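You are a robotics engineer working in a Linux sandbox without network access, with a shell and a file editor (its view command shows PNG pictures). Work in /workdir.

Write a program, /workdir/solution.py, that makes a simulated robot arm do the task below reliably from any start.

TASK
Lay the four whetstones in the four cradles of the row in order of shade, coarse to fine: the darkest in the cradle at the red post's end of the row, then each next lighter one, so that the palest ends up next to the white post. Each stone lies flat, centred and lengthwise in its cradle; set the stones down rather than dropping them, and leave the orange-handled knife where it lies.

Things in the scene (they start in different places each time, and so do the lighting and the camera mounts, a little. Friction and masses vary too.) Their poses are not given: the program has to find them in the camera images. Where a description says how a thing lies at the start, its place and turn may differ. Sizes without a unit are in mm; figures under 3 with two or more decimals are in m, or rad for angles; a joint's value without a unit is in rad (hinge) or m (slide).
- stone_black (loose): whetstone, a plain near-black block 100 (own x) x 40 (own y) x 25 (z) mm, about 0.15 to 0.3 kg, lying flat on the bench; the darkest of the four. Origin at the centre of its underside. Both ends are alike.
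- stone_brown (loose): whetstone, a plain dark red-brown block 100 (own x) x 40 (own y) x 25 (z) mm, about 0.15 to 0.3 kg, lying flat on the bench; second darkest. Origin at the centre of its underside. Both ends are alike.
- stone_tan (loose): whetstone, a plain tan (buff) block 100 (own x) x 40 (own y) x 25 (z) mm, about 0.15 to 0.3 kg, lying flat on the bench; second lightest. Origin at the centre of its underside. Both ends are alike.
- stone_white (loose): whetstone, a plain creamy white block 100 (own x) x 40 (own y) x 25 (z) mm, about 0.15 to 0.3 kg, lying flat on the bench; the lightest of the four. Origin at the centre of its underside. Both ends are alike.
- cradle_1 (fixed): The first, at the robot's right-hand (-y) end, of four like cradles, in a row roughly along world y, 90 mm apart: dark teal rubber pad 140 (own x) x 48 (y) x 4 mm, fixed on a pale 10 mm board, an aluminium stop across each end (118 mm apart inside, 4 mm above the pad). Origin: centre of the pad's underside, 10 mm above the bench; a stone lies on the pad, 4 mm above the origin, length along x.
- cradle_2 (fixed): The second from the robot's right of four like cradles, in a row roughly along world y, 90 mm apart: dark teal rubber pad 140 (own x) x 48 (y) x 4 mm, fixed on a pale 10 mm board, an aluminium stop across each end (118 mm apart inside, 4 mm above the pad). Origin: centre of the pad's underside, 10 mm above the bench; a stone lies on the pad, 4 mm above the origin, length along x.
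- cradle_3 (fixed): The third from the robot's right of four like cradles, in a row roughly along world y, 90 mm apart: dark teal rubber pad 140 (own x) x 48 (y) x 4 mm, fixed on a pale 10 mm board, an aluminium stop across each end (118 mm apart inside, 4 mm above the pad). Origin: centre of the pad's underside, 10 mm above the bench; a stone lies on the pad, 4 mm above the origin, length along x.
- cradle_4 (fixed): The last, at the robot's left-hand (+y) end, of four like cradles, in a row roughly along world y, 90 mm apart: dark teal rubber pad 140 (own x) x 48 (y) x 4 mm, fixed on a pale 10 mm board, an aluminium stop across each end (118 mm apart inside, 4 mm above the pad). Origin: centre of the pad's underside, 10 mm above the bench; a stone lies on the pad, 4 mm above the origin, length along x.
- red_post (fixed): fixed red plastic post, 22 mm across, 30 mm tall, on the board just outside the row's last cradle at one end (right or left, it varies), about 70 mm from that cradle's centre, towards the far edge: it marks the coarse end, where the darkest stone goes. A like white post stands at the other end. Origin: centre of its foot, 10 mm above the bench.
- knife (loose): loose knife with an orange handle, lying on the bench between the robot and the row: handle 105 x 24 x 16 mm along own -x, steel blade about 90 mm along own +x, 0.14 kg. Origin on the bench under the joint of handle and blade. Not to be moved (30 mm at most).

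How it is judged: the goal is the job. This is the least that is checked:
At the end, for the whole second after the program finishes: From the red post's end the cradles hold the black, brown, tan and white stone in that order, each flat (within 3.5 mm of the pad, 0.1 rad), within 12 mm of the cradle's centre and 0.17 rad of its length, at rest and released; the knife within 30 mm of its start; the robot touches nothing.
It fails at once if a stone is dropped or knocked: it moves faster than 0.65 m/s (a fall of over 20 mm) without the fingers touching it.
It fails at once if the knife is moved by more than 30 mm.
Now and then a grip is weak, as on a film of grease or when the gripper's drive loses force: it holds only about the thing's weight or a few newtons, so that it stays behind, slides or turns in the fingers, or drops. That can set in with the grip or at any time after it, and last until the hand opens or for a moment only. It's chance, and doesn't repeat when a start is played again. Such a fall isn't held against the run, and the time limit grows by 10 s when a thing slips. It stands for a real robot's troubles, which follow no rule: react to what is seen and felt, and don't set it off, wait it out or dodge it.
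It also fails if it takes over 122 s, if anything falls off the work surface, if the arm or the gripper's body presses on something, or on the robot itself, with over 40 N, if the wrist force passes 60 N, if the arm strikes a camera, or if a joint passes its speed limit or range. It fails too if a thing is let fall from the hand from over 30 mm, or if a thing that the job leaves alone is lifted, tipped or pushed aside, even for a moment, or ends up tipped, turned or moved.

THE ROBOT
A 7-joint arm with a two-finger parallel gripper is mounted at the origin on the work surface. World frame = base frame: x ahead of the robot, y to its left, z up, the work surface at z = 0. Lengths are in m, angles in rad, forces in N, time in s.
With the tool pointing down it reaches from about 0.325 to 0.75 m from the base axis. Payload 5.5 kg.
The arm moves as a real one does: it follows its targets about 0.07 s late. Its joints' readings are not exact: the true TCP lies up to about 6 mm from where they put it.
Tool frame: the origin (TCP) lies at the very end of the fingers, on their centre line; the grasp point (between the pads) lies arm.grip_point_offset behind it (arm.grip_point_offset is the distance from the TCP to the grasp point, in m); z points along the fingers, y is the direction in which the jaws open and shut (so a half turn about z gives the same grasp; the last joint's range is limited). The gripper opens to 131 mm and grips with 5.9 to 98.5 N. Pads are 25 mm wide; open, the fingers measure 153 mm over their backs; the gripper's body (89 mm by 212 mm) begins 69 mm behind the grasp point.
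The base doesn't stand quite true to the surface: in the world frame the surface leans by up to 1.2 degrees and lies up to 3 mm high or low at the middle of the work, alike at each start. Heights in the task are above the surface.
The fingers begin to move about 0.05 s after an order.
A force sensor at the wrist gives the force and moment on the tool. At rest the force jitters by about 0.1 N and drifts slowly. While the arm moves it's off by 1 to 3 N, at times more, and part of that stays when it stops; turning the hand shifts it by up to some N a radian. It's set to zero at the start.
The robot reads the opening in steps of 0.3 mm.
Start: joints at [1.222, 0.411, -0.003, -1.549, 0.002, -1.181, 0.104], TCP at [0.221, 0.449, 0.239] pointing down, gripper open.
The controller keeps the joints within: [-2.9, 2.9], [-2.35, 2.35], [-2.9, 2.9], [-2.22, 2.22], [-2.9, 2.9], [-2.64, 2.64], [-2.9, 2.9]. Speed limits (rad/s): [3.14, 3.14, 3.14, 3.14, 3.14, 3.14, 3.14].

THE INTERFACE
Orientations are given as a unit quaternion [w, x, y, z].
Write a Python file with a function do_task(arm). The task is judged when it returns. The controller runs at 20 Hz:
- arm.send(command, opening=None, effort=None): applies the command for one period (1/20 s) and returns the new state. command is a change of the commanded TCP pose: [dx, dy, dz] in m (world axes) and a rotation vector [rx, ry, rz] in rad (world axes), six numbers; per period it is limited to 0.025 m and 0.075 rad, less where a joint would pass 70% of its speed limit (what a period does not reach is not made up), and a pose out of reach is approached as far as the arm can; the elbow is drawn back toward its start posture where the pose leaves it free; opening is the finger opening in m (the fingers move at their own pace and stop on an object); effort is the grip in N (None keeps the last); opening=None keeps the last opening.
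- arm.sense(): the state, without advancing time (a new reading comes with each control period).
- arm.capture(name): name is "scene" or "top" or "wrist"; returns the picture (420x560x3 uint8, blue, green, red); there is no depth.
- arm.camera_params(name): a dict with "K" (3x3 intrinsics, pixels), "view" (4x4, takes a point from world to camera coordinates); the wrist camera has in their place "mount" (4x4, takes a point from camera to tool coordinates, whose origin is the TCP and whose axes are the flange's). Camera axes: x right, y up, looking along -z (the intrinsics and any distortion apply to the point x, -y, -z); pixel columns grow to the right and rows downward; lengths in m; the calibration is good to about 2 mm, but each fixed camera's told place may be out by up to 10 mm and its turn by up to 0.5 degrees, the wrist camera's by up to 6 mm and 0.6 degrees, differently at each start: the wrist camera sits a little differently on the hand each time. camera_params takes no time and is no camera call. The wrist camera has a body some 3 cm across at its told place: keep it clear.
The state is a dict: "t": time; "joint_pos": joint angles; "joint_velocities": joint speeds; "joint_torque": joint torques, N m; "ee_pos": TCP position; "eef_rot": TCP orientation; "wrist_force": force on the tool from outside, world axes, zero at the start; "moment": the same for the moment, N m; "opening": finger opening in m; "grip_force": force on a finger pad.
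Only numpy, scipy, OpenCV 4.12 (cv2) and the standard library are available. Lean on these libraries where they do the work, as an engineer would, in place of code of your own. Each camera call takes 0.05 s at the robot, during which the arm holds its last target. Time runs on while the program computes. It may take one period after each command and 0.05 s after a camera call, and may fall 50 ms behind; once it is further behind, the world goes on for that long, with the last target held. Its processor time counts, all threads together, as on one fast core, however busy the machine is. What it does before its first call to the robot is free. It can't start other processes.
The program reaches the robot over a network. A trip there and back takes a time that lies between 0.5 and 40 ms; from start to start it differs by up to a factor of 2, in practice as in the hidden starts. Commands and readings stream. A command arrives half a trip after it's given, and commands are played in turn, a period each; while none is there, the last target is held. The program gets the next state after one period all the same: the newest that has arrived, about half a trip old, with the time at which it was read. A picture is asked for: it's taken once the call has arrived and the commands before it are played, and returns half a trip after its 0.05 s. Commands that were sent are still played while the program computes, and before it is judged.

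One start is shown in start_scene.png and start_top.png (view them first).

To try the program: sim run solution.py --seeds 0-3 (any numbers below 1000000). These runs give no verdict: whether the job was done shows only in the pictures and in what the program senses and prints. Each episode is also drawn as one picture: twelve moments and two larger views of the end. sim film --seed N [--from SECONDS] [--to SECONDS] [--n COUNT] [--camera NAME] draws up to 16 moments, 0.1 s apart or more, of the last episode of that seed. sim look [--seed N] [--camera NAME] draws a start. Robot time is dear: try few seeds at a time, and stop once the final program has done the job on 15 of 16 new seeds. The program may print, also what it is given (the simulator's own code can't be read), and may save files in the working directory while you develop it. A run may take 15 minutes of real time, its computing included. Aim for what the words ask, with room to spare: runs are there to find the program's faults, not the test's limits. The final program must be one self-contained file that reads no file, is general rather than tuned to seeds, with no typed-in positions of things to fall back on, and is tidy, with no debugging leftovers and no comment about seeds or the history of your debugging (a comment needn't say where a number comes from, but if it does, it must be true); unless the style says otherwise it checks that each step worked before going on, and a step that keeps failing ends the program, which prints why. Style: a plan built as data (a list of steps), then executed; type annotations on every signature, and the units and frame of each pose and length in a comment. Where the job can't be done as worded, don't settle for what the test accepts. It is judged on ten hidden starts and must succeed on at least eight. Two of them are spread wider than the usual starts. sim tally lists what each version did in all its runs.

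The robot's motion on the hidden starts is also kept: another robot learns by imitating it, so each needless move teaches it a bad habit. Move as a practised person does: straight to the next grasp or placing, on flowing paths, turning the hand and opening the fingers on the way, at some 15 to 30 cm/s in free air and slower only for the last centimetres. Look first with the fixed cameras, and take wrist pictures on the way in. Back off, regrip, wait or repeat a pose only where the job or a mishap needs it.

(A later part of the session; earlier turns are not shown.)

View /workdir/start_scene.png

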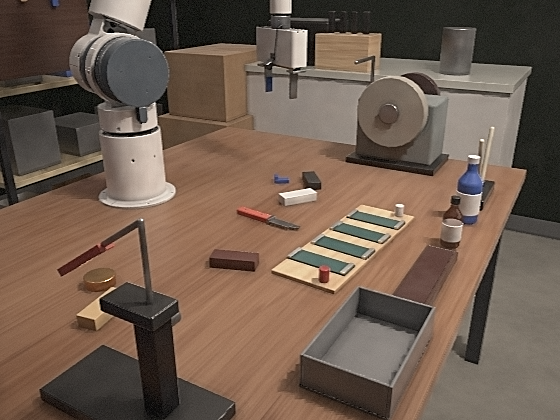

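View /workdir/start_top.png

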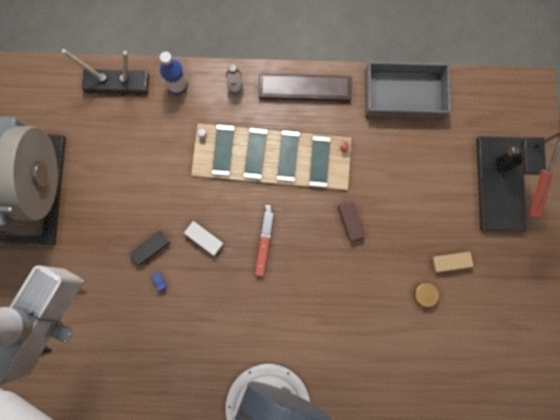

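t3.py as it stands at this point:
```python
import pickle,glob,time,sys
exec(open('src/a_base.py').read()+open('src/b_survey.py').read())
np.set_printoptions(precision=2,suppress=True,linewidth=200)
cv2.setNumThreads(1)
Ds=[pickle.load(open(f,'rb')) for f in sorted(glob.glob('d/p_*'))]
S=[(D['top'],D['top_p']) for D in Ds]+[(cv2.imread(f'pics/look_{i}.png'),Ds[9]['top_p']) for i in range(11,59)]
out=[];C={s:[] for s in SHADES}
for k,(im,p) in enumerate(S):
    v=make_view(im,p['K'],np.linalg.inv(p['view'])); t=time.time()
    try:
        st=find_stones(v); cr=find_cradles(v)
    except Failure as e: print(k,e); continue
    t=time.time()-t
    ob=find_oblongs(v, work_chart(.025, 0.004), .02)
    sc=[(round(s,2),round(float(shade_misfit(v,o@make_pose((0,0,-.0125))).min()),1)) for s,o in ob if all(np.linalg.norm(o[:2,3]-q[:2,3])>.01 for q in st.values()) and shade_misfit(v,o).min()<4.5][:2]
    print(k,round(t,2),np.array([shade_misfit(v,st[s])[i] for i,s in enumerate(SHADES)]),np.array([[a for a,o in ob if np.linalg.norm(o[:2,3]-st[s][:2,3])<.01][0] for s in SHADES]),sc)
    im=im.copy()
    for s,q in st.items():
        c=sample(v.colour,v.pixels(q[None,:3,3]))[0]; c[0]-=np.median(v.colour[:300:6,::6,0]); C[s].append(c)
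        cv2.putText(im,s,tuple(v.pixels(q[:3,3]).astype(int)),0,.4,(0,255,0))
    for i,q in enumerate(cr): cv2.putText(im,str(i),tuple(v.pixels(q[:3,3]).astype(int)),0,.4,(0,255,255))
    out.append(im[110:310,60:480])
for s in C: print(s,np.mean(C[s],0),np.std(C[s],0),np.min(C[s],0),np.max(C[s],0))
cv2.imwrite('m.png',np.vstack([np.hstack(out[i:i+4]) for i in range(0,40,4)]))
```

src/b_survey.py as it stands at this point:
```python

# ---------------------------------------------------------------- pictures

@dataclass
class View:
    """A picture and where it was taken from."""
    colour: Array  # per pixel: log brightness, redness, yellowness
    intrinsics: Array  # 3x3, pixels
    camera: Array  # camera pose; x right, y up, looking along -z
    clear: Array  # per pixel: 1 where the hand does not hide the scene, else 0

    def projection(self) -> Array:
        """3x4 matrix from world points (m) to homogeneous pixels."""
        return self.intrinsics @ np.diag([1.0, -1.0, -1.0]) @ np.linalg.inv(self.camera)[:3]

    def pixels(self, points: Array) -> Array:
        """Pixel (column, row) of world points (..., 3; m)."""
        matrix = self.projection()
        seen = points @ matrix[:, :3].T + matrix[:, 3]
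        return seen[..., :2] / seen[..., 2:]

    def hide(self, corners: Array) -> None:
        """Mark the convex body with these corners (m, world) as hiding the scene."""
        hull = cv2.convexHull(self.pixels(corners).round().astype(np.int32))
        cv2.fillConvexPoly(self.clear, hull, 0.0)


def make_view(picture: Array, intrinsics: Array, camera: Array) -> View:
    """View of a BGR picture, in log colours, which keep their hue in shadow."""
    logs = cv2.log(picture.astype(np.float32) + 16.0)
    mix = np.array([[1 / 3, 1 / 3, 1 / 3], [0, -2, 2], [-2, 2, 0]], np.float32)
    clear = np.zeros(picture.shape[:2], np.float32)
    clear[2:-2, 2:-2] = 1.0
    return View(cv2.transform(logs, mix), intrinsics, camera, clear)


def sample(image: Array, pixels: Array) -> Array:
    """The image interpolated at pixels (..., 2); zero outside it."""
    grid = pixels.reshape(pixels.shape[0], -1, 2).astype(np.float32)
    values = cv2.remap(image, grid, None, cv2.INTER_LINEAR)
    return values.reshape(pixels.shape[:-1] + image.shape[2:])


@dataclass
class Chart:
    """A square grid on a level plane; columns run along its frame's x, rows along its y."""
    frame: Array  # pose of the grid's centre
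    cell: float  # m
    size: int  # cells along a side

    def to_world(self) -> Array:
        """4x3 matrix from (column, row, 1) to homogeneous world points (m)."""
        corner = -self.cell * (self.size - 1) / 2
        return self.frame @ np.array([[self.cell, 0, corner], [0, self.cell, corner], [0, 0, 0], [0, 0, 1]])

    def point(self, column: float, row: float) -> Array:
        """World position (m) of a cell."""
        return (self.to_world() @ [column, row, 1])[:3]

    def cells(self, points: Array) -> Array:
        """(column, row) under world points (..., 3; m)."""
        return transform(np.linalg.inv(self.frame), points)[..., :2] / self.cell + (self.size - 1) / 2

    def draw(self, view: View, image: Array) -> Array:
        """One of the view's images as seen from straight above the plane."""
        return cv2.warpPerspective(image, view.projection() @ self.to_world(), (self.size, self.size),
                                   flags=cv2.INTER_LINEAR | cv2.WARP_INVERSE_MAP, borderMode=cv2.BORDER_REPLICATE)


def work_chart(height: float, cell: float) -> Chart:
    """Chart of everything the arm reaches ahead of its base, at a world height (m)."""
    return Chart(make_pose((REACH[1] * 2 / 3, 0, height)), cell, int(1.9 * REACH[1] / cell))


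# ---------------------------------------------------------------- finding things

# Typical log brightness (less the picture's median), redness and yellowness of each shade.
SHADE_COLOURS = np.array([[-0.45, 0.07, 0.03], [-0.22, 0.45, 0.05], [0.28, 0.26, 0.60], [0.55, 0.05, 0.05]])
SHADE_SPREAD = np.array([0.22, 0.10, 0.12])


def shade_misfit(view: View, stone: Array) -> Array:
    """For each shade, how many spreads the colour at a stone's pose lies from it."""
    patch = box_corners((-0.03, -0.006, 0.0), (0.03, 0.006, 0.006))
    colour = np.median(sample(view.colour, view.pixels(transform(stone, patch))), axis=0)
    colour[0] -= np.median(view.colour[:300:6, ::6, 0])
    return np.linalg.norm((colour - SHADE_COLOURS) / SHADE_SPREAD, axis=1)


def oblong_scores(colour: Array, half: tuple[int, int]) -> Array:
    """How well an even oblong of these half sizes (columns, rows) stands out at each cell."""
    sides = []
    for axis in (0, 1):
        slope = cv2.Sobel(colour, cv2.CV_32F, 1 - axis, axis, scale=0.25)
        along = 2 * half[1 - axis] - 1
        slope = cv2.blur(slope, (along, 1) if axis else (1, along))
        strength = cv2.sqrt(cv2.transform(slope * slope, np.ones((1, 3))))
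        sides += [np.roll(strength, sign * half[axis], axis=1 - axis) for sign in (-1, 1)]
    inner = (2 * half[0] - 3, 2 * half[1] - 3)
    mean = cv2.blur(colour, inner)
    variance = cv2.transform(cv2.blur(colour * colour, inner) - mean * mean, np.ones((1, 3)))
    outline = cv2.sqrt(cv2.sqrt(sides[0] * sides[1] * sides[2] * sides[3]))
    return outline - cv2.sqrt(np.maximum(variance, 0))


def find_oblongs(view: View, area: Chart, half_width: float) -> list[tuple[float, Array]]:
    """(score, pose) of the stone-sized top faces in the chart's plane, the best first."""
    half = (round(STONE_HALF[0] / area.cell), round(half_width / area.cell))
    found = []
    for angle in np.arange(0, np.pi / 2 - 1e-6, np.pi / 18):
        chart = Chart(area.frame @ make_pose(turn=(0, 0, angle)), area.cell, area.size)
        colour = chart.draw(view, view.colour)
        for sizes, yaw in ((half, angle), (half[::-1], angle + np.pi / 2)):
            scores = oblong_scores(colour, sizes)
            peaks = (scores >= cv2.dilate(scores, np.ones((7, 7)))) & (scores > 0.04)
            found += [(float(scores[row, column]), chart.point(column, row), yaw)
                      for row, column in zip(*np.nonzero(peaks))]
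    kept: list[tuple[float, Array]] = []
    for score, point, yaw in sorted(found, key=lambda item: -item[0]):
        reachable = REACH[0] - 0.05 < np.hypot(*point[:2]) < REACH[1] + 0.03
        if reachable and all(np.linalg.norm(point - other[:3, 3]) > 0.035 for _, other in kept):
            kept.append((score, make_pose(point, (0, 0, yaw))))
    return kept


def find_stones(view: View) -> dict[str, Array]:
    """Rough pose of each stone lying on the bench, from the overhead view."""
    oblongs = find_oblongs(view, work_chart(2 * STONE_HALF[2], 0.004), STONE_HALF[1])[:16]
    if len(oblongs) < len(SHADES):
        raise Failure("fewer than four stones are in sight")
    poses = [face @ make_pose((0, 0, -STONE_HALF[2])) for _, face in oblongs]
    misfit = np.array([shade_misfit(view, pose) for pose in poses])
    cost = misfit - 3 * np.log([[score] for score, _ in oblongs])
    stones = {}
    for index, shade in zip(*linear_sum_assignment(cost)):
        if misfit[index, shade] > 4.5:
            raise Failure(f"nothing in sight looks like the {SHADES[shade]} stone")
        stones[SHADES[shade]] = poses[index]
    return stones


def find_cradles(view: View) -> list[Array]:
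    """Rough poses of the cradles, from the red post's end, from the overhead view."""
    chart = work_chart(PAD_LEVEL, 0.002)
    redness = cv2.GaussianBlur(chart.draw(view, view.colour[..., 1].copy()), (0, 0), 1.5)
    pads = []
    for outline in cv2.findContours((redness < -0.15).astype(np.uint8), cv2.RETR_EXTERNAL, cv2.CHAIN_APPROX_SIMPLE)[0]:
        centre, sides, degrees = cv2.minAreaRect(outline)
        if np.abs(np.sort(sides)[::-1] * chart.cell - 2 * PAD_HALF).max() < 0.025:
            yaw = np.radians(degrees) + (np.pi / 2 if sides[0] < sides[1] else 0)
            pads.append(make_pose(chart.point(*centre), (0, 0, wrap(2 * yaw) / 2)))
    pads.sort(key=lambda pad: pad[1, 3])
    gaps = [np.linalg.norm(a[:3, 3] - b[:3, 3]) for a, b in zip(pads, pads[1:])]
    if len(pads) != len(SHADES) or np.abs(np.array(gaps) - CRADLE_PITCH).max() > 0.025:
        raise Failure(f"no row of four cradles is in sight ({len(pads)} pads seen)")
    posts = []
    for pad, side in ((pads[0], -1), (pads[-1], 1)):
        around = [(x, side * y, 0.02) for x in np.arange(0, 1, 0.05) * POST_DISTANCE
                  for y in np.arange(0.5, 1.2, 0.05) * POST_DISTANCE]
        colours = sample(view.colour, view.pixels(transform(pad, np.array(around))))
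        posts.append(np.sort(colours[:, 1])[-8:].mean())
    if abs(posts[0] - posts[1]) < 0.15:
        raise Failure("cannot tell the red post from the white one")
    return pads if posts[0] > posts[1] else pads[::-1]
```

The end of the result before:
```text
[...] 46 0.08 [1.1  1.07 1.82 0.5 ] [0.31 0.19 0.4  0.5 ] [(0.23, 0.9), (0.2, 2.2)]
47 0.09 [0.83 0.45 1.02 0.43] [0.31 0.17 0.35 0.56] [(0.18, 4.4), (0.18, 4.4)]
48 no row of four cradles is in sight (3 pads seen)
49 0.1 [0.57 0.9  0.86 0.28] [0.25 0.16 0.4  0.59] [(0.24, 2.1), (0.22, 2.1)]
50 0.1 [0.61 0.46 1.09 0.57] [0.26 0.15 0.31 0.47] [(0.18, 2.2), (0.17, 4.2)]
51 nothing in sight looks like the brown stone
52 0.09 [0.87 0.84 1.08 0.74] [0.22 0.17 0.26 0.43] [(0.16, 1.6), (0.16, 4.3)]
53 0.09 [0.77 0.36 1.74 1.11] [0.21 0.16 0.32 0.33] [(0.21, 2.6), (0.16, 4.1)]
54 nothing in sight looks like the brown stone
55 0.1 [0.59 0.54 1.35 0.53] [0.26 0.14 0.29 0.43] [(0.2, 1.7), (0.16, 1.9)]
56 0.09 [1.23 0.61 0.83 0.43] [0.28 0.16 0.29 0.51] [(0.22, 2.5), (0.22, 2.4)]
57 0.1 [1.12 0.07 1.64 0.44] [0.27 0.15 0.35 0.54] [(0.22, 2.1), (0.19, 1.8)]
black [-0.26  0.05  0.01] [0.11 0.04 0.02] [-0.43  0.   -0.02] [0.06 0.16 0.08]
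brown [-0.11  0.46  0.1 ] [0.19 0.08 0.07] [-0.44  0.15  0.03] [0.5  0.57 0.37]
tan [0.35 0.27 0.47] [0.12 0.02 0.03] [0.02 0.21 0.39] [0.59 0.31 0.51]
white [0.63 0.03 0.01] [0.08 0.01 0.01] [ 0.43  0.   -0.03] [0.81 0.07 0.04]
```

```bash
cd /workdir; python3 - <<'E'
s=open('src/b_survey.py').read()
s=s.replace("[[-0.45, 0.07, 0.03], [-0.22, 0.45, 0.05], [0.28, 0.26, 0.60], [0.55, 0.05, 0.05]]","[[-0.30, 0.05, 0.02], [-0.17, 0.48, 0.08], [0.35, 0.27, 0.48], [0.63, 0.03, 0.02]]")
s=s.replace("[0.22, 0.10, 0.12]","[0.22, 0.09, 0.07]")
s=s.replace("inner = (2 * half[0] - 3, 2 * half[1] - 3)","inner = (2 * round(0.8 * half[0]) - 1, 2 * round(0.6 * half[1]) - 1)")
s=s.replace("STONE_HALF[1])[:16]","STONE_HALF[1])[:60]")
s=s.replace("REACH[1] + 0.03","REACH[1]")
open('src/b_survey.py','w').write(s)
t=open('t3.py').read()
t=t.replace("sc=[(round(s,2),","sc=[(round(s,2),o[:2,3],int(shade_misfit(v,o).argmin()),").replace("min()<4.5]","min()<2.5]").replace("print(k,e)","print(k,e); cv2.imwrite(f'f{k}.png',np.clip(v.colour[...,1]*200+128,0,255))")
open('t3.py','w').write(t)
E
python3 t3.py; python3 -c "
import cv2,numpy as np
cv2.imwrite('m2.png',np.vstack([np.hstack([cv2.imread(f'f{k}.png') for k in r]) for r in ((21,34),(44,48))]))"
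```

View /workdir/m2.png

```text
0 0.1 [0.24 0.46 0.48 0.2 ] [0.36 0.14 0.31 0.49] [(0.17, array([0.58, 0.04]), 2, 2.1), (0.17, array([0.54, 0.13]), 2, 2.1)]
1 0.1 [0.51 0.73 0.45 0.16] [0.31 0.19 0.4  0.51] [(0.22, array([0.59, 0.03]), 2, 1.4), (0.19, array([0.62, 0.22]), 2, 1.2)]
2 0.1 [0.59 0.16 0.06 0.26] [0.26 0.18 0.43 0.54] [(0.24, array([0.64, 0.09]), 2, 1.6), (0.24, array([ 0.6 , -0.09]), 2, 1.3)]
3 0.1 [0.55 2.78 0.31 0.39] [0.3  0.31 0.36 0.51] [(0.25, array([ 0.64, -0.08]), 2, 1.6), (0.18, array([0.65, 0.01]), 2, 1.6)]
4 0.1 [0.86 0.77 0.67 0.87] [0.3  0.18 0.35 0.52] [(0.26, array([0.58, 0.12]), 2, 1.6), (0.25, array([ 0.56, -0.06]), 2, 1.6)]
5 0.1 [0.42 0.41 0.2  0.57] [0.25 0.16 0.35 0.6 ] [(0.23, array([0.09, 0.67]), 3, 0.9), (0.22, array([ 0.61, -0.04]), 2, 1.4)]
6 0.1 [0.63 0.57 0.52 0.38] [0.26 0.19 0.42 0.56] [(0.21, array([ 0.67, -0.17]), 2, 1.8), (0.21, array([ 0.62, -0.17]), 2, 1.7)]
7 0.1 [0.75 1.53 0.77 0.07] [0.27 0.2  0.34 0.49] [(0.2, array([0.16, 0.56]), 3, 0.9), (0.18, array([0.59, 0.09]), 2, 2.3)]
8 0.1 [0.64 0.52 0.35 0.39] [0.27 0.13 0.42 0.59] [(0.25, array([0.17, 0.55]), 3, 0.4), (0.23, array([ 0.6 , -0.13]), 2, 2.1)]
9 0.1 [0.33 0.58 0.53 0.25] [0.26 0.23 0.38 0.57] [(0.2, array([0.14, 0.62]), 3, 2.8), (0.2, array([0.1 , 0.67]), 3, 0.8)]
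10 0.1 [1.37 1.41 0.64 0.18] [0.18 0.18 0.35 0.48] [(0.16, array([ 0.6 , -0.09]), 2, 1.5), (0.13, array([0.62, 0.  ]), 2, 1.4)]
11 0.1 [0.61 0.84 0.59 0.21] [0.29 0.21 0.29 0.43] [(0.2, array([ 0.63, -0.11]), 2, 2.1), (0.18, array([ 0.63, -0.2 ]), 2, 2.2)]
12 0.1 [0.79 1.52 1.58 0.56] [0.29 0.21 0.5  0.5 ] [(0.19, array([ 0.6 , -0.15]), 2, 2.2), (0.16, array([ 0.66, -0.06]), 2, 1.5)]
13 0.1 [0.57 0.25 0.8  0.68] [0.32 0.16 0.39 0.43] [(0.22, array([0.68, 0.09]), 2, 1.4), (0.21, array([0.21, 0.58]), 3, 0.4)]
14 0.1 [0.36 1.28 0.73 0.32] [0.29 0.15 0.36 0.5 ] [(0.26, array([ 0.62, -0.11]), 2, 1.9), (0.18, array([ 0.64, -0.02]), 2, 1.7)]
15 0.11 [1.21 0.78 0.45 0.31] [0.24 0.16 0.34 0.46] [(0.24, array([ 0.54, -0.04]), 2, 2.1), (0.23, array([ 0.53, -0.13]), 2, 2.0)]
16 0.12 [0.6  1.8  0.28 0.61] [0.31 0.17 0.38 0.52] [(0.25, array([0.11, 0.66]), 3, 1.1), (0.22, array([0.26, 0.61]), 3, 1.1)]
17 0.11 [0.41 0.44 1.23 0.77] [0.29 0.15 0.43 0.54] [(0.22, array([0.69, 0.1 ]), 2, 1.9), (0.22, array([0.64, 0.01]), 2, 2.2)]
18 0.12 [0.72 0.27 0.34 0.4 ] [0.21 0.15 0.39 0.47] [(0.23, array([0.6, 0. ]), 2, 2.1), (0.2, array([ 0.58, -0.19]), 2, 1.7)]
19 0.11 [0.69 0.51 0.28 0.43] [0.29 0.14 0.36 0.51] [(0.21, array([0.71, 0.11]), 2, 1.5), (0.21, array([0.22, 0.59]), 3, 0.7)]
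20 0.1 [1.43 0.89 0.27 0.9 ] [0.26 0.18 0.39 0.4 ] [(0.22, array([0.22, 0.67]), 3, 0.8), (0.18, array([ 0.6 , -0.11]), 2, 2.3)]
21 no row of four cradles is in sight (7 pads seen)
22 0.11 [0.42 0.49 0.46 0.25] [0.3  0.17 0.41 0.53] [(0.29, array([ 0.6 , -0.11]), 2, 2.3), (0.26, array([ 0.61, -0.03]), 2, 2.2)]
23 0.1 [1.16 0.53 0.15 0.65] [0.25 0.11 0.38 0.44] [(0.21, array([ 0.65, -0.09]), 2, 1.9), (0.18, array([0.65, 0.  ]), 2, 1.8)]
24 0.11 [0.47 0.41 0.67 0.37] [0.26 0.13 0.3  0.46] [(0.33, array([ 0.67, -0.1 ]), 2, 1.2), (0.25, array([ 0.66, -0.01]), 2, 1.2)]
25 0.1 [0.38 0.61 0.21 0.27] [0.13 0.16 0.32 0.43] [(0.25, array([ 0.62, -0.2 ]), 2, 1.5), (0.24, array([ 0.61, -0.11]), 2, 1.7)]
26 0.09 [0.86 0.34 1.7  0.65] [0.25 0.11 0.2  0.32] [(0.17, array([0.08, 0.69]), 3, 0.7), (0.15, array([ 0.65, -0.07]), 2, 2.0)]
27 0.11 [0.68 1.25 0.18 0.15] [0.29 0.15 0.36 0.47] [(0.25, array([0.57, 0.07]), 2, 2.0), (0.2, array([0.57, 0.15]), 2, 1.9)]
28 0.11 [1.75 0.8  0.57 0.54] [0.11 0.23 0.38 0.56] [(0.22, array([0.11, 0.65]), 3, 1.1), (0.21, array([ 0.63, -0.05]), 2, 1.5)]
29 0.1 [0.58 0.52 0.79 0.68] [0.3  0.17 0.37 0.4 ] [(0.23, array([0.65, 0.09]), 2, 1.3), (0.22, array([ 0.7 , -0.01]), 2, 1.7)]
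30 0.1 [0.5  0.53 0.46 0.29] [0.29 0.15 0.41 0.53] [(0.24, array([0.57, 0.13]), 2, 1.3), (0.22, array([0.58, 0.04]), 2, 1.2)]
31 0.1 [0.93 0.86 0.35 0.4 ] [0.28 0.15 0.34 0.58] [(0.22, array([0.61, 0.1 ]), 2, 2.4), (0.16, array([ 0.62, -0.08]), 2, 2.1)]
32 0.1 [0.98 0.56 0.92 0.33] [0.23 0.13 0.37 0.46] [(0.18, array([0.59, 0.06]), 2, 2.4), (0.16, array([0.6 , 0.15]), 2, 2.3)]
33 0.1 [0.41 0.32 1.32 0.33] [0.29 0.16 0.46 0.55] [(0.2, array([ 0.63, -0.08]), 2, 1.7), (0.16, array([ 0.62, -0.18]), 2, 1.6)]
34 no row of four cradles is in sight (5 pads seen)
35 0.1 [1.15 0.77 0.72 0.46] [0.19 0.12 0.43 0.52] [(0.25, array([0.11, 0.67]), 3, 1.0), (0.2, array([0.27, 0.61]), 3, 1.1)]
36 0.11 [0.42 0.22 0.61 0.32] [0.3  0.19 0.4  0.56] [(0.19, array([0.63, 0.2 ]), 2, 2.1), (0.18, array([0.61, 0.29]), 2, 1.9)]
37 0.1 [0.51 0.33 0.37 0.33] [0.25 0.16 0.35 0.5 ] [(0.18, array([0.59, 0.17]), 2, 2.1), (0.17, array([ 0.6 , -0.01]), 2, 2.4)]
38 0.1 [0.27 0.41 0.6  0.41] [0.31 0.18 0.45 0.56] [(0.19, array([0.65, 0.19]), 2, 1.6), (0.17, array([0.69, 0.01]), 2, 1.5)]
39 0.11 [0.71 1.03 0.28 0.51] [0.33 0.17 0.48 0.42] [(0.24, array([0.17, 0.53]), 3, 0.7), (0.22, array([ 0.57, -0.04]), 2, 1.9)]
40 0.12 [0.36 0.73 1.39 0.43] [0.29 0.14 0.39 0.63] [(0.2, array([ 0.6 , -0.15]), 2, 2.4), (0.18, array([0.32, 0.61]), 3, 1.0)]
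41 0.11 [0.62 0.91 0.37 0.28] [0.31 0.21 0.51 0.52] [(0.21, array([ 0.71, -0.01]), 2, 2.1), (0.21, array([ 0.65, -0.  ]), 2, 2.2)]
42 0.11 [1.67 0.69 0.27 0.48] [0.28 0.14 0.33 0.39] [(0.24, array([ 0.61, -0.11]), 2, 1.7), (0.19, array([0.59, 0.07]), 2, 1.7)]
43 0.11 [0.53 0.98 0.63 0.34] [0.24 0.16 0.45 0.42] [(0.21, array([ 0.59, -0.03]), 2, 1.9), (0.2, array([0.1 , 0.66]), 3, 0.9)]
44 no row of four cradles is in sight (3 pads seen)
45 0.11 [1.31 0.48 0.96 0.63] [0.25 0.1  0.36 0.4 ] [(0.21, array([0.11, 0.69]), 3, 1.2), (0.17, array([ 0.64, -0.05]), 2, 2.4)]
46 0.11 [0.39 0.71 1.2  0.12] [0.31 0.19 0.4  0.51] [(0.25, array([0.21, 0.57]), 3, 0.5), (0.2, array([ 0.64, -0.03]), 2, 1.9)]
47 0.11 [0.38 0.82 0.3  0.25] [0.33 0.17 0.35 0.56] [(0.19, array([ 0.62, -0.11]), 2, 2.1), (0.18, array([0.29, 0.52]), 1, 2.2)]
48 no row of four cradles is in sight (3 pads seen)
49 0.1 [0.94 0.94 0.54 0.51] [0.27 0.17 0.4  0.59] [(0.25, array([ 0.62, -0.08]), 2, 1.9), (0.23, array([ 0.6 , -0.17]), 2, 1.9)]
50 0.11 [0.56 0.2  0.06 0.22] [0.28 0.15 0.32 0.48] [(0.18, array([0.63, 0.01]), 2, 2.1), (0.16, array([0.29, 0.56]), 0, 2.1)]
51 0.11 [0.85 0.96 0.45 0.52] [0.29 0.13 0.33 0.49] [(0.23, array([ 0.64, -0.01]), 2, 1.8), (0.2, array([0.7 , 0.06]), 2, 1.7)]
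52 0.1 [1.02 0.8  0.56 0.32] [0.24 0.17 0.26 0.43] [(0.18, array([0.21, 0.57]), 0, 1.1), (0.17, array([0.54, 0.17]), 2, 1.8)]
53 0.12 [0.56 0.34 1.03 0.68] [0.22 0.16 0.32 0.33] [(0.16, array([0.2 , 0.67]), 3, 0.8), (0.16, array([ 0.62, -0.01]), 2, 2.3)]
54 0.11 [1.36 0.4  0.85 1.11] [0.21 0.09 0.36 0.43] [(0.23, array([0.51, 0.1 ]), 2, 2.4), (0.18, array([0.57, 0.18]), 2, 2.2)]
55 0.1 [0.62 0.36 0.73 0.35] [0.27 0.15 0.3  0.44] [(0.2, array([ 0.6 , -0.02]), 2, 1.3), (0.17, array([ 0.64, -0.2 ]), 2, 1.5)]
56 0.1 [0.68 0.65 0.36 0.23] [0.29 0.16 0.29 0.51] [(0.23, array([0.59, 0.01]), 2, 2.3), (0.22, array([0.6, 0.1]), 2, 2.3)]
57 0.1 [0.56 0.54 0.9  0.4 ] [0.28 0.15 0.35 0.54] [(0.24, array([0.6 , 0.06]), 2, 1.8), (0.19, array([0.61, 0.25]), 2, 1.3)]
black [-0.24  0.05  0.01] [0.13 0.04 0.02] [-0.43  0.   -0.03] [0.18 0.15 0.08]
brown [-0.15  0.48  0.08] [0.11 0.05 0.02] [-0.44  0.3   0.03] [0.08 0.57 0.15]
tan [0.36 0.27 0.47] [0.12 0.02 0.03] [0.02 0.21 0.39] [0.59 0.31 0.51]
white [0.64 0.03 0.01] [0.09 0.01 0.01] [ 0.4   0.   -0.03] [0.81 0.07 0.04]
[ WARN:0@4.914] global loadsave.cpp:1063 imwrite_ Unsupported depth image for selected encoder is fallbacked to CV_8U.
```

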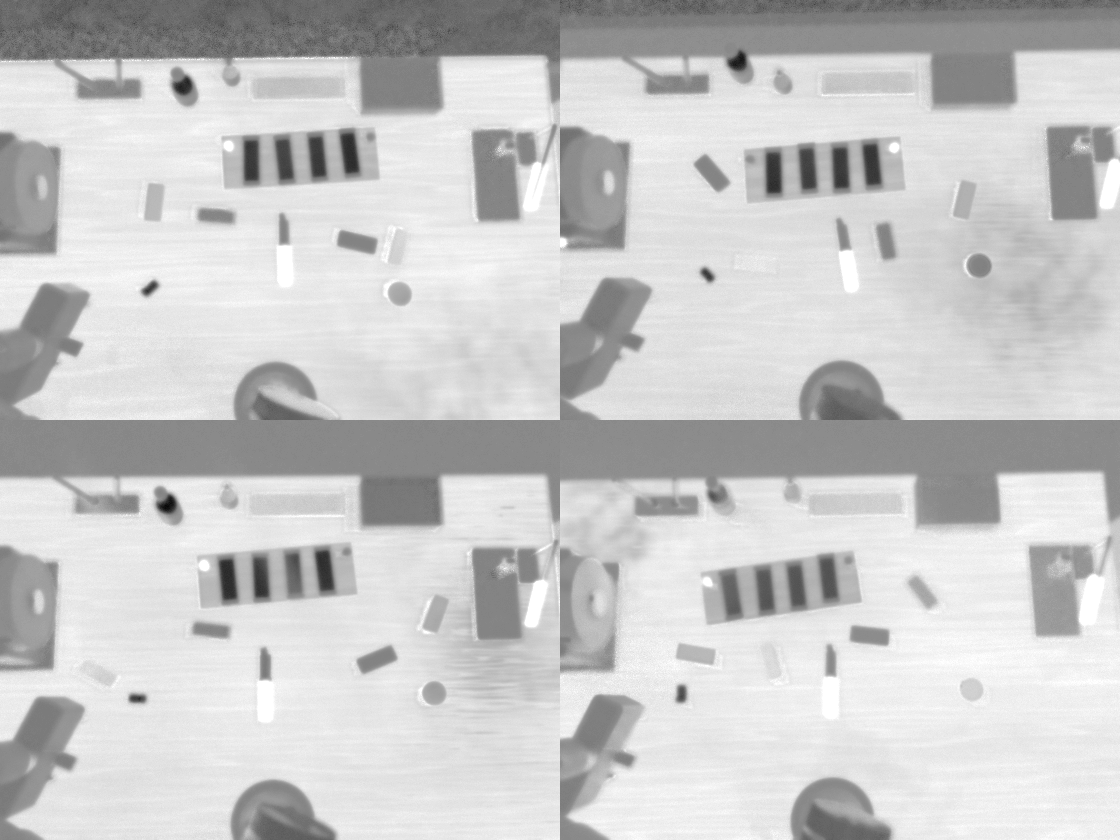

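```bash
cd /workdir; python3 - <<'E'
s=open('src/b_survey.py').read()
i=s.index('def find_oblongs')
s=s[:i]+'''def find_oblongs(view: View, area: Chart, half_size: Array) -> list[tuple[float, Array]]:
    """(score, pose) of the oblongs of this half size (m) in the chart's plane, the best first."""
    half = (round(half_size[0] / area.cell), round(half_size[1] / area.cell))
    smooth = cv2.GaussianBlur(view.colour, (0, 0), 0.8)
    found = []
    for angle in np.arange(0, np.pi / 2 - 1e-6, np.pi / 18):
        chart = Chart(area.frame @ make_pose(turn=(0, 0, angle)), area.cell, area.size)
        colour = chart.draw(view, smooth)
        for sizes, yaw in ((half, angle), (half[::-1], angle - np.pi / 2)):
            scores = oblong_scores(colour, sizes)
            peaks = (scores >= cv2.dilate(scores, np.ones((7, 7)))) & (scores > 0.04)
            rows, columns = np.nonzero(peaks)
            points = chart.points(columns, rows)
            radius = np.hypot(points[:, 0], points[:, 1])
            for index in np.nonzero((radius > REACH[0] - 0.05) & (radius < REACH[1] + 0.02))[0]:
                found.append((float(scores[rows[index], columns[index]]), points[index], yaw))
    kept: list[tuple[float, Array]] = []
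    taken = np.zeros((0, 3))
    for score, point, yaw in sorted(found, key=lambda item: -item[0]):
        if np.all(np.linalg.norm(taken - point, axis=1) > 0.035) and sample(view.clear, view.pixels(point[None]))[0] > 0.5:
            kept.append((score, make_pose(point, (0, 0, yaw))))
            taken = np.vstack([taken, point])
    return kept


def find_cradles(view: View) -> list[Array]:
    """Rough poses of the cradles, from the red post's end, from the overhead view."""
    pads = [(score, pose) for score, pose in find_oblongs(view, work_chart(PAD_LEVEL, 0.004), PAD_HALF)
            if face_colour(view, pose)[1] < 0.05][:10]
    rows = []
    for four in itertools.combinations(sorted(pads, key=lambda pad: pad[1][1, 3]), len(SHADES)):
        steps = [transform(np.linalg.inv(a), b[:3, 3]) for (_, a), (_, b) in zip(four, four[1:])]
        if np.abs(np.array(steps) - [0, CRADLE_PITCH, 0]).max() < 0.03:
            rows.append(four)
    if not rows:
        raise Failure("no row of four cradles is in sight")
    row = [pose for _, pose in max(rows, key=lambda four: sum(score for score, _ in four))]
    redness = []
    for pad, side in ((row[0], -1), (row[-1], 1)):
        around = [(x, side * y, 0.02) for x in np.arange(0, 1, 0.05) * POST_DISTANCE
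                  for y in np.arange(0.5, 1.1, 0.05) * POST_DISTANCE]
        colours = sample(view.colour, view.pixels(transform(pad, np.array(around))))
        redness.append(np.sort(colours[:, 1])[-8:].mean())
    if abs(redness[0] - redness[1]) < 0.15:
        raise Failure("cannot tell the red post from the white one")
    return row if redness[0] > redness[1] else row[::-1]


def find_stones(view: View, cradles: list[Array]) -> dict[str, Array]:
    """Rough pose of each stone lying on the bench beside the row, from the overhead view."""
    faces = [(score, face) for score, face in find_oblongs(view, work_chart(2 * STONE_HALF[2], 0.004), STONE_HALF[:2])
             if all(np.linalg.norm(face[:2, 3] - cradle[:2, 3]) > 0.08 for cradle in cradles)][:30]
    if len(faces) < len(SHADES):
        raise Failure("fewer than four stones are in sight")
    misfit = np.array([shade_misfit(view, face) for _, face in faces])
    cost = misfit - 3 * np.log([[score] for score, _ in faces])
    stones = {}
    for index, shade in zip(*linear_sum_assignment(cost)):
        if misfit[index, shade] > MAX_SHADE_MISFIT:
            raise Failure(f"nothing in sight looks like the {SHADES[shade]} stone")
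        stones[SHADES[shade]] = faces[index][1] @ make_pose((0, 0, -STONE_HALF[2]))
    return stones

'''
i=s.index('def shade_misfit');j=s.index('def oblong_scores')
s=s[:i].rstrip()+'''
MAX_SHADE_MISFIT = 5.0  # spreads


def face_colour(view: View, face: Array) -> Array:
    """Colour of an oblong face with this pose, its brightness less the picture's median."""
    patch = np.array([(x, y, 0) for x in np.linspace(-0.035, 0.035, 8) for y in (-0.006, 0, 0.006)])
    colour = np.median(sample(view.colour, view.pixels(transform(face, patch))), axis=0)
    return colour - [np.median(view.colour[::8, ::8, 0][view.clear[::8, ::8] > 0]), 0, 0]


def shade_misfit(view: View, face: Array) -> Array:
    """For each shade, how many spreads the colour of the face with this pose lies from it."""
    return np.linalg.norm((face_colour(view, face) - SHADE_COLOURS) / SHADE_SPREAD, axis=1)


'''+s[j:]
s=s.replace('''    def point(self, column: float, row: float) -> Array:
        """World position (m) of a cell."""
        return (self.to_world() @ [column, row, 1])[:3]''','''    def points(self, columns: Array, rows: Array) -> Array:
        """World positions (m) of cells."""
        return np.stack([columns, rows, np.ones_like(rows)], axis=-1) @ self.to_world()[:3].T''')
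open('src/b_survey.py','w').write(s)
E
cat > t3.py <<'E'
import pickle,glob,time,sys
exec(open('src/a_base.py').read()+open('src/b_survey.py').read())
np.set_printoptions(precision=2,suppress=True,linewidth=200)
cv2.setNumThreads(1)
Ds=[pickle.load(open(f,'rb')) for f in sorted(glob.glob('d/p_*'))]
S=[(D['top'],D['top_p']) for D in Ds]+[(cv2.imread(f'pics/look_{i}.png'),Ds[9]['top_p']) for i in range(11,59)]
out=[]
hand=make_pose((.2195,.449,.238),(0,0,1.115))@make_pose(turn=(np.pi,0,0))
for k,(im,p) in enumerate(S):
    v=make_view(im,p['K'],np.linalg.inv(p['view'])); t=time.time()
    v.hide(transform(hand,box_corners((-.09,-.13,-.5),(.11,.13,0))))
    try:
        cr=find_cradles(v);st=find_stones(v,cr)
    except Failure as e: print(k,e); continue
    t=time.time()-t
    ob=[(s,o) for s,o in find_oblongs(v, work_chart(.025, 0.004), STONE_HALF) if all(np.linalg.norm(o[:2,3]-c[:2,3])>.08 for c in cr)]
    cost=np.array([shade_misfit(v,o)-3*np.log(s) for s,o in ob]); cs=np.sort(cost,0)
    print(k,round(t,2),cs[1]-cs[0],[ob[np.argsort(cost[:,i])[1]][1][:2,3] for i in range(4) if cs[1,i]-cs[0,i]<2])
    im=im.copy()
    for s,q in st.items():
        cv2.putText(im,s,tuple(v.pixels(q[:3,3]).astype(int)),0,.4,(0,255,0))
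    for i,q in enumerate(cr): cv2.putText(im,str(i),tuple(v.pixels(q[:3,3]).astype(int)),0,.4,(0,255,255))
    out.append(im[120:290,70:470])
cv2.imwrite('m.png',np.vstack([np.hstack(out[i:i+5]) for i in range(0,55,5)]))
E
python3 t3.py
```

View /workdir/m.png

```text
0 0.17 [2.85 1.88 5.41 5.14] [array([0.61, 0.36])]
1 0.17 [2.02 2.55 5.85 5.08] []
2 0.19 [1.72 2.89 6.4  6.44] [array([0.41, 0.13])]
3 0.16 [1.76 1.82 6.06 5.29] [array([ 0.46, -0.25]), array([ 0.46, -0.25])]
4 0.16 [0.91 2.04 4.64 4.14] [array([0.52, 0.37])]
5 0.17 [1.89 2.42 5.67 5.85] [array([0.52, 0.24])]
6 0.17 [1.33 2.44 5.94 6.2 ] [array([0.41, 0.27])]
7 0.17 [1.28 1.97 5.71 5.93] [array([0.38, 0.22]), array([0.52, 0.32])]
8 0.18 [1.54 1.5  5.71 5.93] [array([ 0.42, -0.05]), array([ 0.42, -0.05])]
9 0.17 [1.76 2.64 5.16 6.39] [array([0.47, 0.12])]
10 0.16 [0.01 1.67 5.31 6.09] [array([0.48, 0.07]), array([0.48, 0.07])]
11 0.17 [1.98 2.87 5.29 5.89] [array([ 0.39, -0.23])]
12 0.16 [1.3  1.57 5.44 4.94] [array([0.63, 0.39]), array([0.63, 0.39])]
13 0.17 [3.23 2.75 5.82 4.6 ] []
14 0.19 [1.63 0.83 5.49 5.61] [array([0.52, 0.17]), array([0.52, 0.17])]
15 0.17 [0.74 2.61 6.02 5.02] [array([0.46, 0.22])]
16 0.17 [1.57 1.07 6.2  4.56] [array([0.53, 0.46]), array([0.53, 0.46])]
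17 0.17 [1.91 2.49 5.65 5.62] [array([ 0.5 , -0.34])]
18 0.18 [0.87 2.42 6.62 5.72] [array([ 0.35, -0.26])]
19 0.16 [1.91 1.95 6.16 5.41] [array([0.54, 0.12]), array([0.54, 0.12])]
20 0.18 [2.18 3.3  7.24 3.62] []
21 0.17 [2.15 2.88 5.41 6.03] []
22 0.16 [2.07 2.39 5.72 5.58] []
23 0.16 [1.93 1.68 6.4  5.01] [array([ 0.44, -0.44]), array([ 0.42, -0.25])]
24 0.17 [2.45 2.26 5.22 4.22] []
25 0.16 [0.57 2.72 5.95 6.08] [array([0.48, 0.4 ])]
26 0.16 [2.12 1.26 3.63 4.23] [array([0.58, 0.4 ])]
27 0.15 [1.86 1.35 5.99 5.06] [array([0.39, 0.28]), array([0.39, 0.28])]
28 0.17 [2.44 2.79 5.67 6.03] []
29 0.16 [2.96 3.3  6.48 4.59] []
30 0.17 [1.93 2.15 6.08 6.37] [array([ 0.4, -0.4])]
31 0.16 [1.04 1.35 4.98 6.74] [array([0.42, 0.28]), array([0.42, 0.28])]
32 0.16 [1.08 1.54 5.21 6.29] [array([ 0.44, -0.24]), array([ 0.44, -0.24])]
33 0.16 [2.35 2.54 5.52 5.81] []
34 0.16 [1.63 1.8  4.92 5.14] [array([0.63, 0.33]), array([0.63, 0.33])]
35 0.16 [0.29 1.49 6.07 5.  ] [array([0.47, 0.22]), array([0.47, 0.22])]
36 0.17 [1.61 2.34 5.56 5.43] [array([0.46, 0.45])]
37 0.16 [1.57 1.89 5.78 6.28] [array([0.42, 0.22]), array([0.42, 0.22])]
38 0.17 [2.1  2.75 6.16 5.97] []
39 0.16 [2.93 2.21 7.4  4.57] []
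40 0.17 [2.24 1.86 4.16 5.14] [array([0.56, 0.26])]
41 0.17 [2.28 2.67 6.56 5.13] []
42 0.17 [0.82 1.93 6.2  3.53] [array([ 0.51, -0.48]), array([ 0.51, -0.48])]
43 0.17 [1.92 2.18 6.8  5.8 ] [array([ 0.46, -0.29])]
44 0.16 [1.85 1.56 4.81 5.78] [array([ 0.43, -0.27]), array([ 0.43, -0.27])]
45 0.16 [1.59 1.22 6.17 4.17] [array([ 0.55, -0.38]), array([0.53, 0.33])]
46 0.17 [2.3  2.68 5.41 5.4 ] []
47 0.17 [2.16 2.05 5.76 5.49] []
48 0.17 [0.75 1.78 6.09 6.38] [array([ 0.62, -0.25]), array([ 0.5, -0.1])]
49 0.17 [0.74 1.41 5.39 6.41] [array([ 0.46, -0.15]), array([ 0.46, -0.15])]
50 0.17 [2.22 2.77 5.86 5.37] []
51 0.15 [1.97 1.51 5.69 4.56] [array([ 0.52, -0.03]), array([ 0.52, -0.03])]
52 0.16 [1.98 1.93 4.25 5.61] [array([0.44, 0.44]), array([ 0.5 , -0.36])]
53 0.17 [2.74 2.98 6.09 3.52] []
54 0.16 [0.46 0.59 5.83 4.64] [array([ 0.53, -0.25]), array([0.36, 0.36])]
55 0.16 [1.34 2.53 5.32 5.97] [array([0.47, 0.11])]
56 0.17 [1.65 2.07 4.95 5.21] [array([ 0.45, -0.01])]
57 0.16 [1.35 1.69 5.15 5.46] [array([0.49, 0.34]), array([0.49, 0.34])]
```

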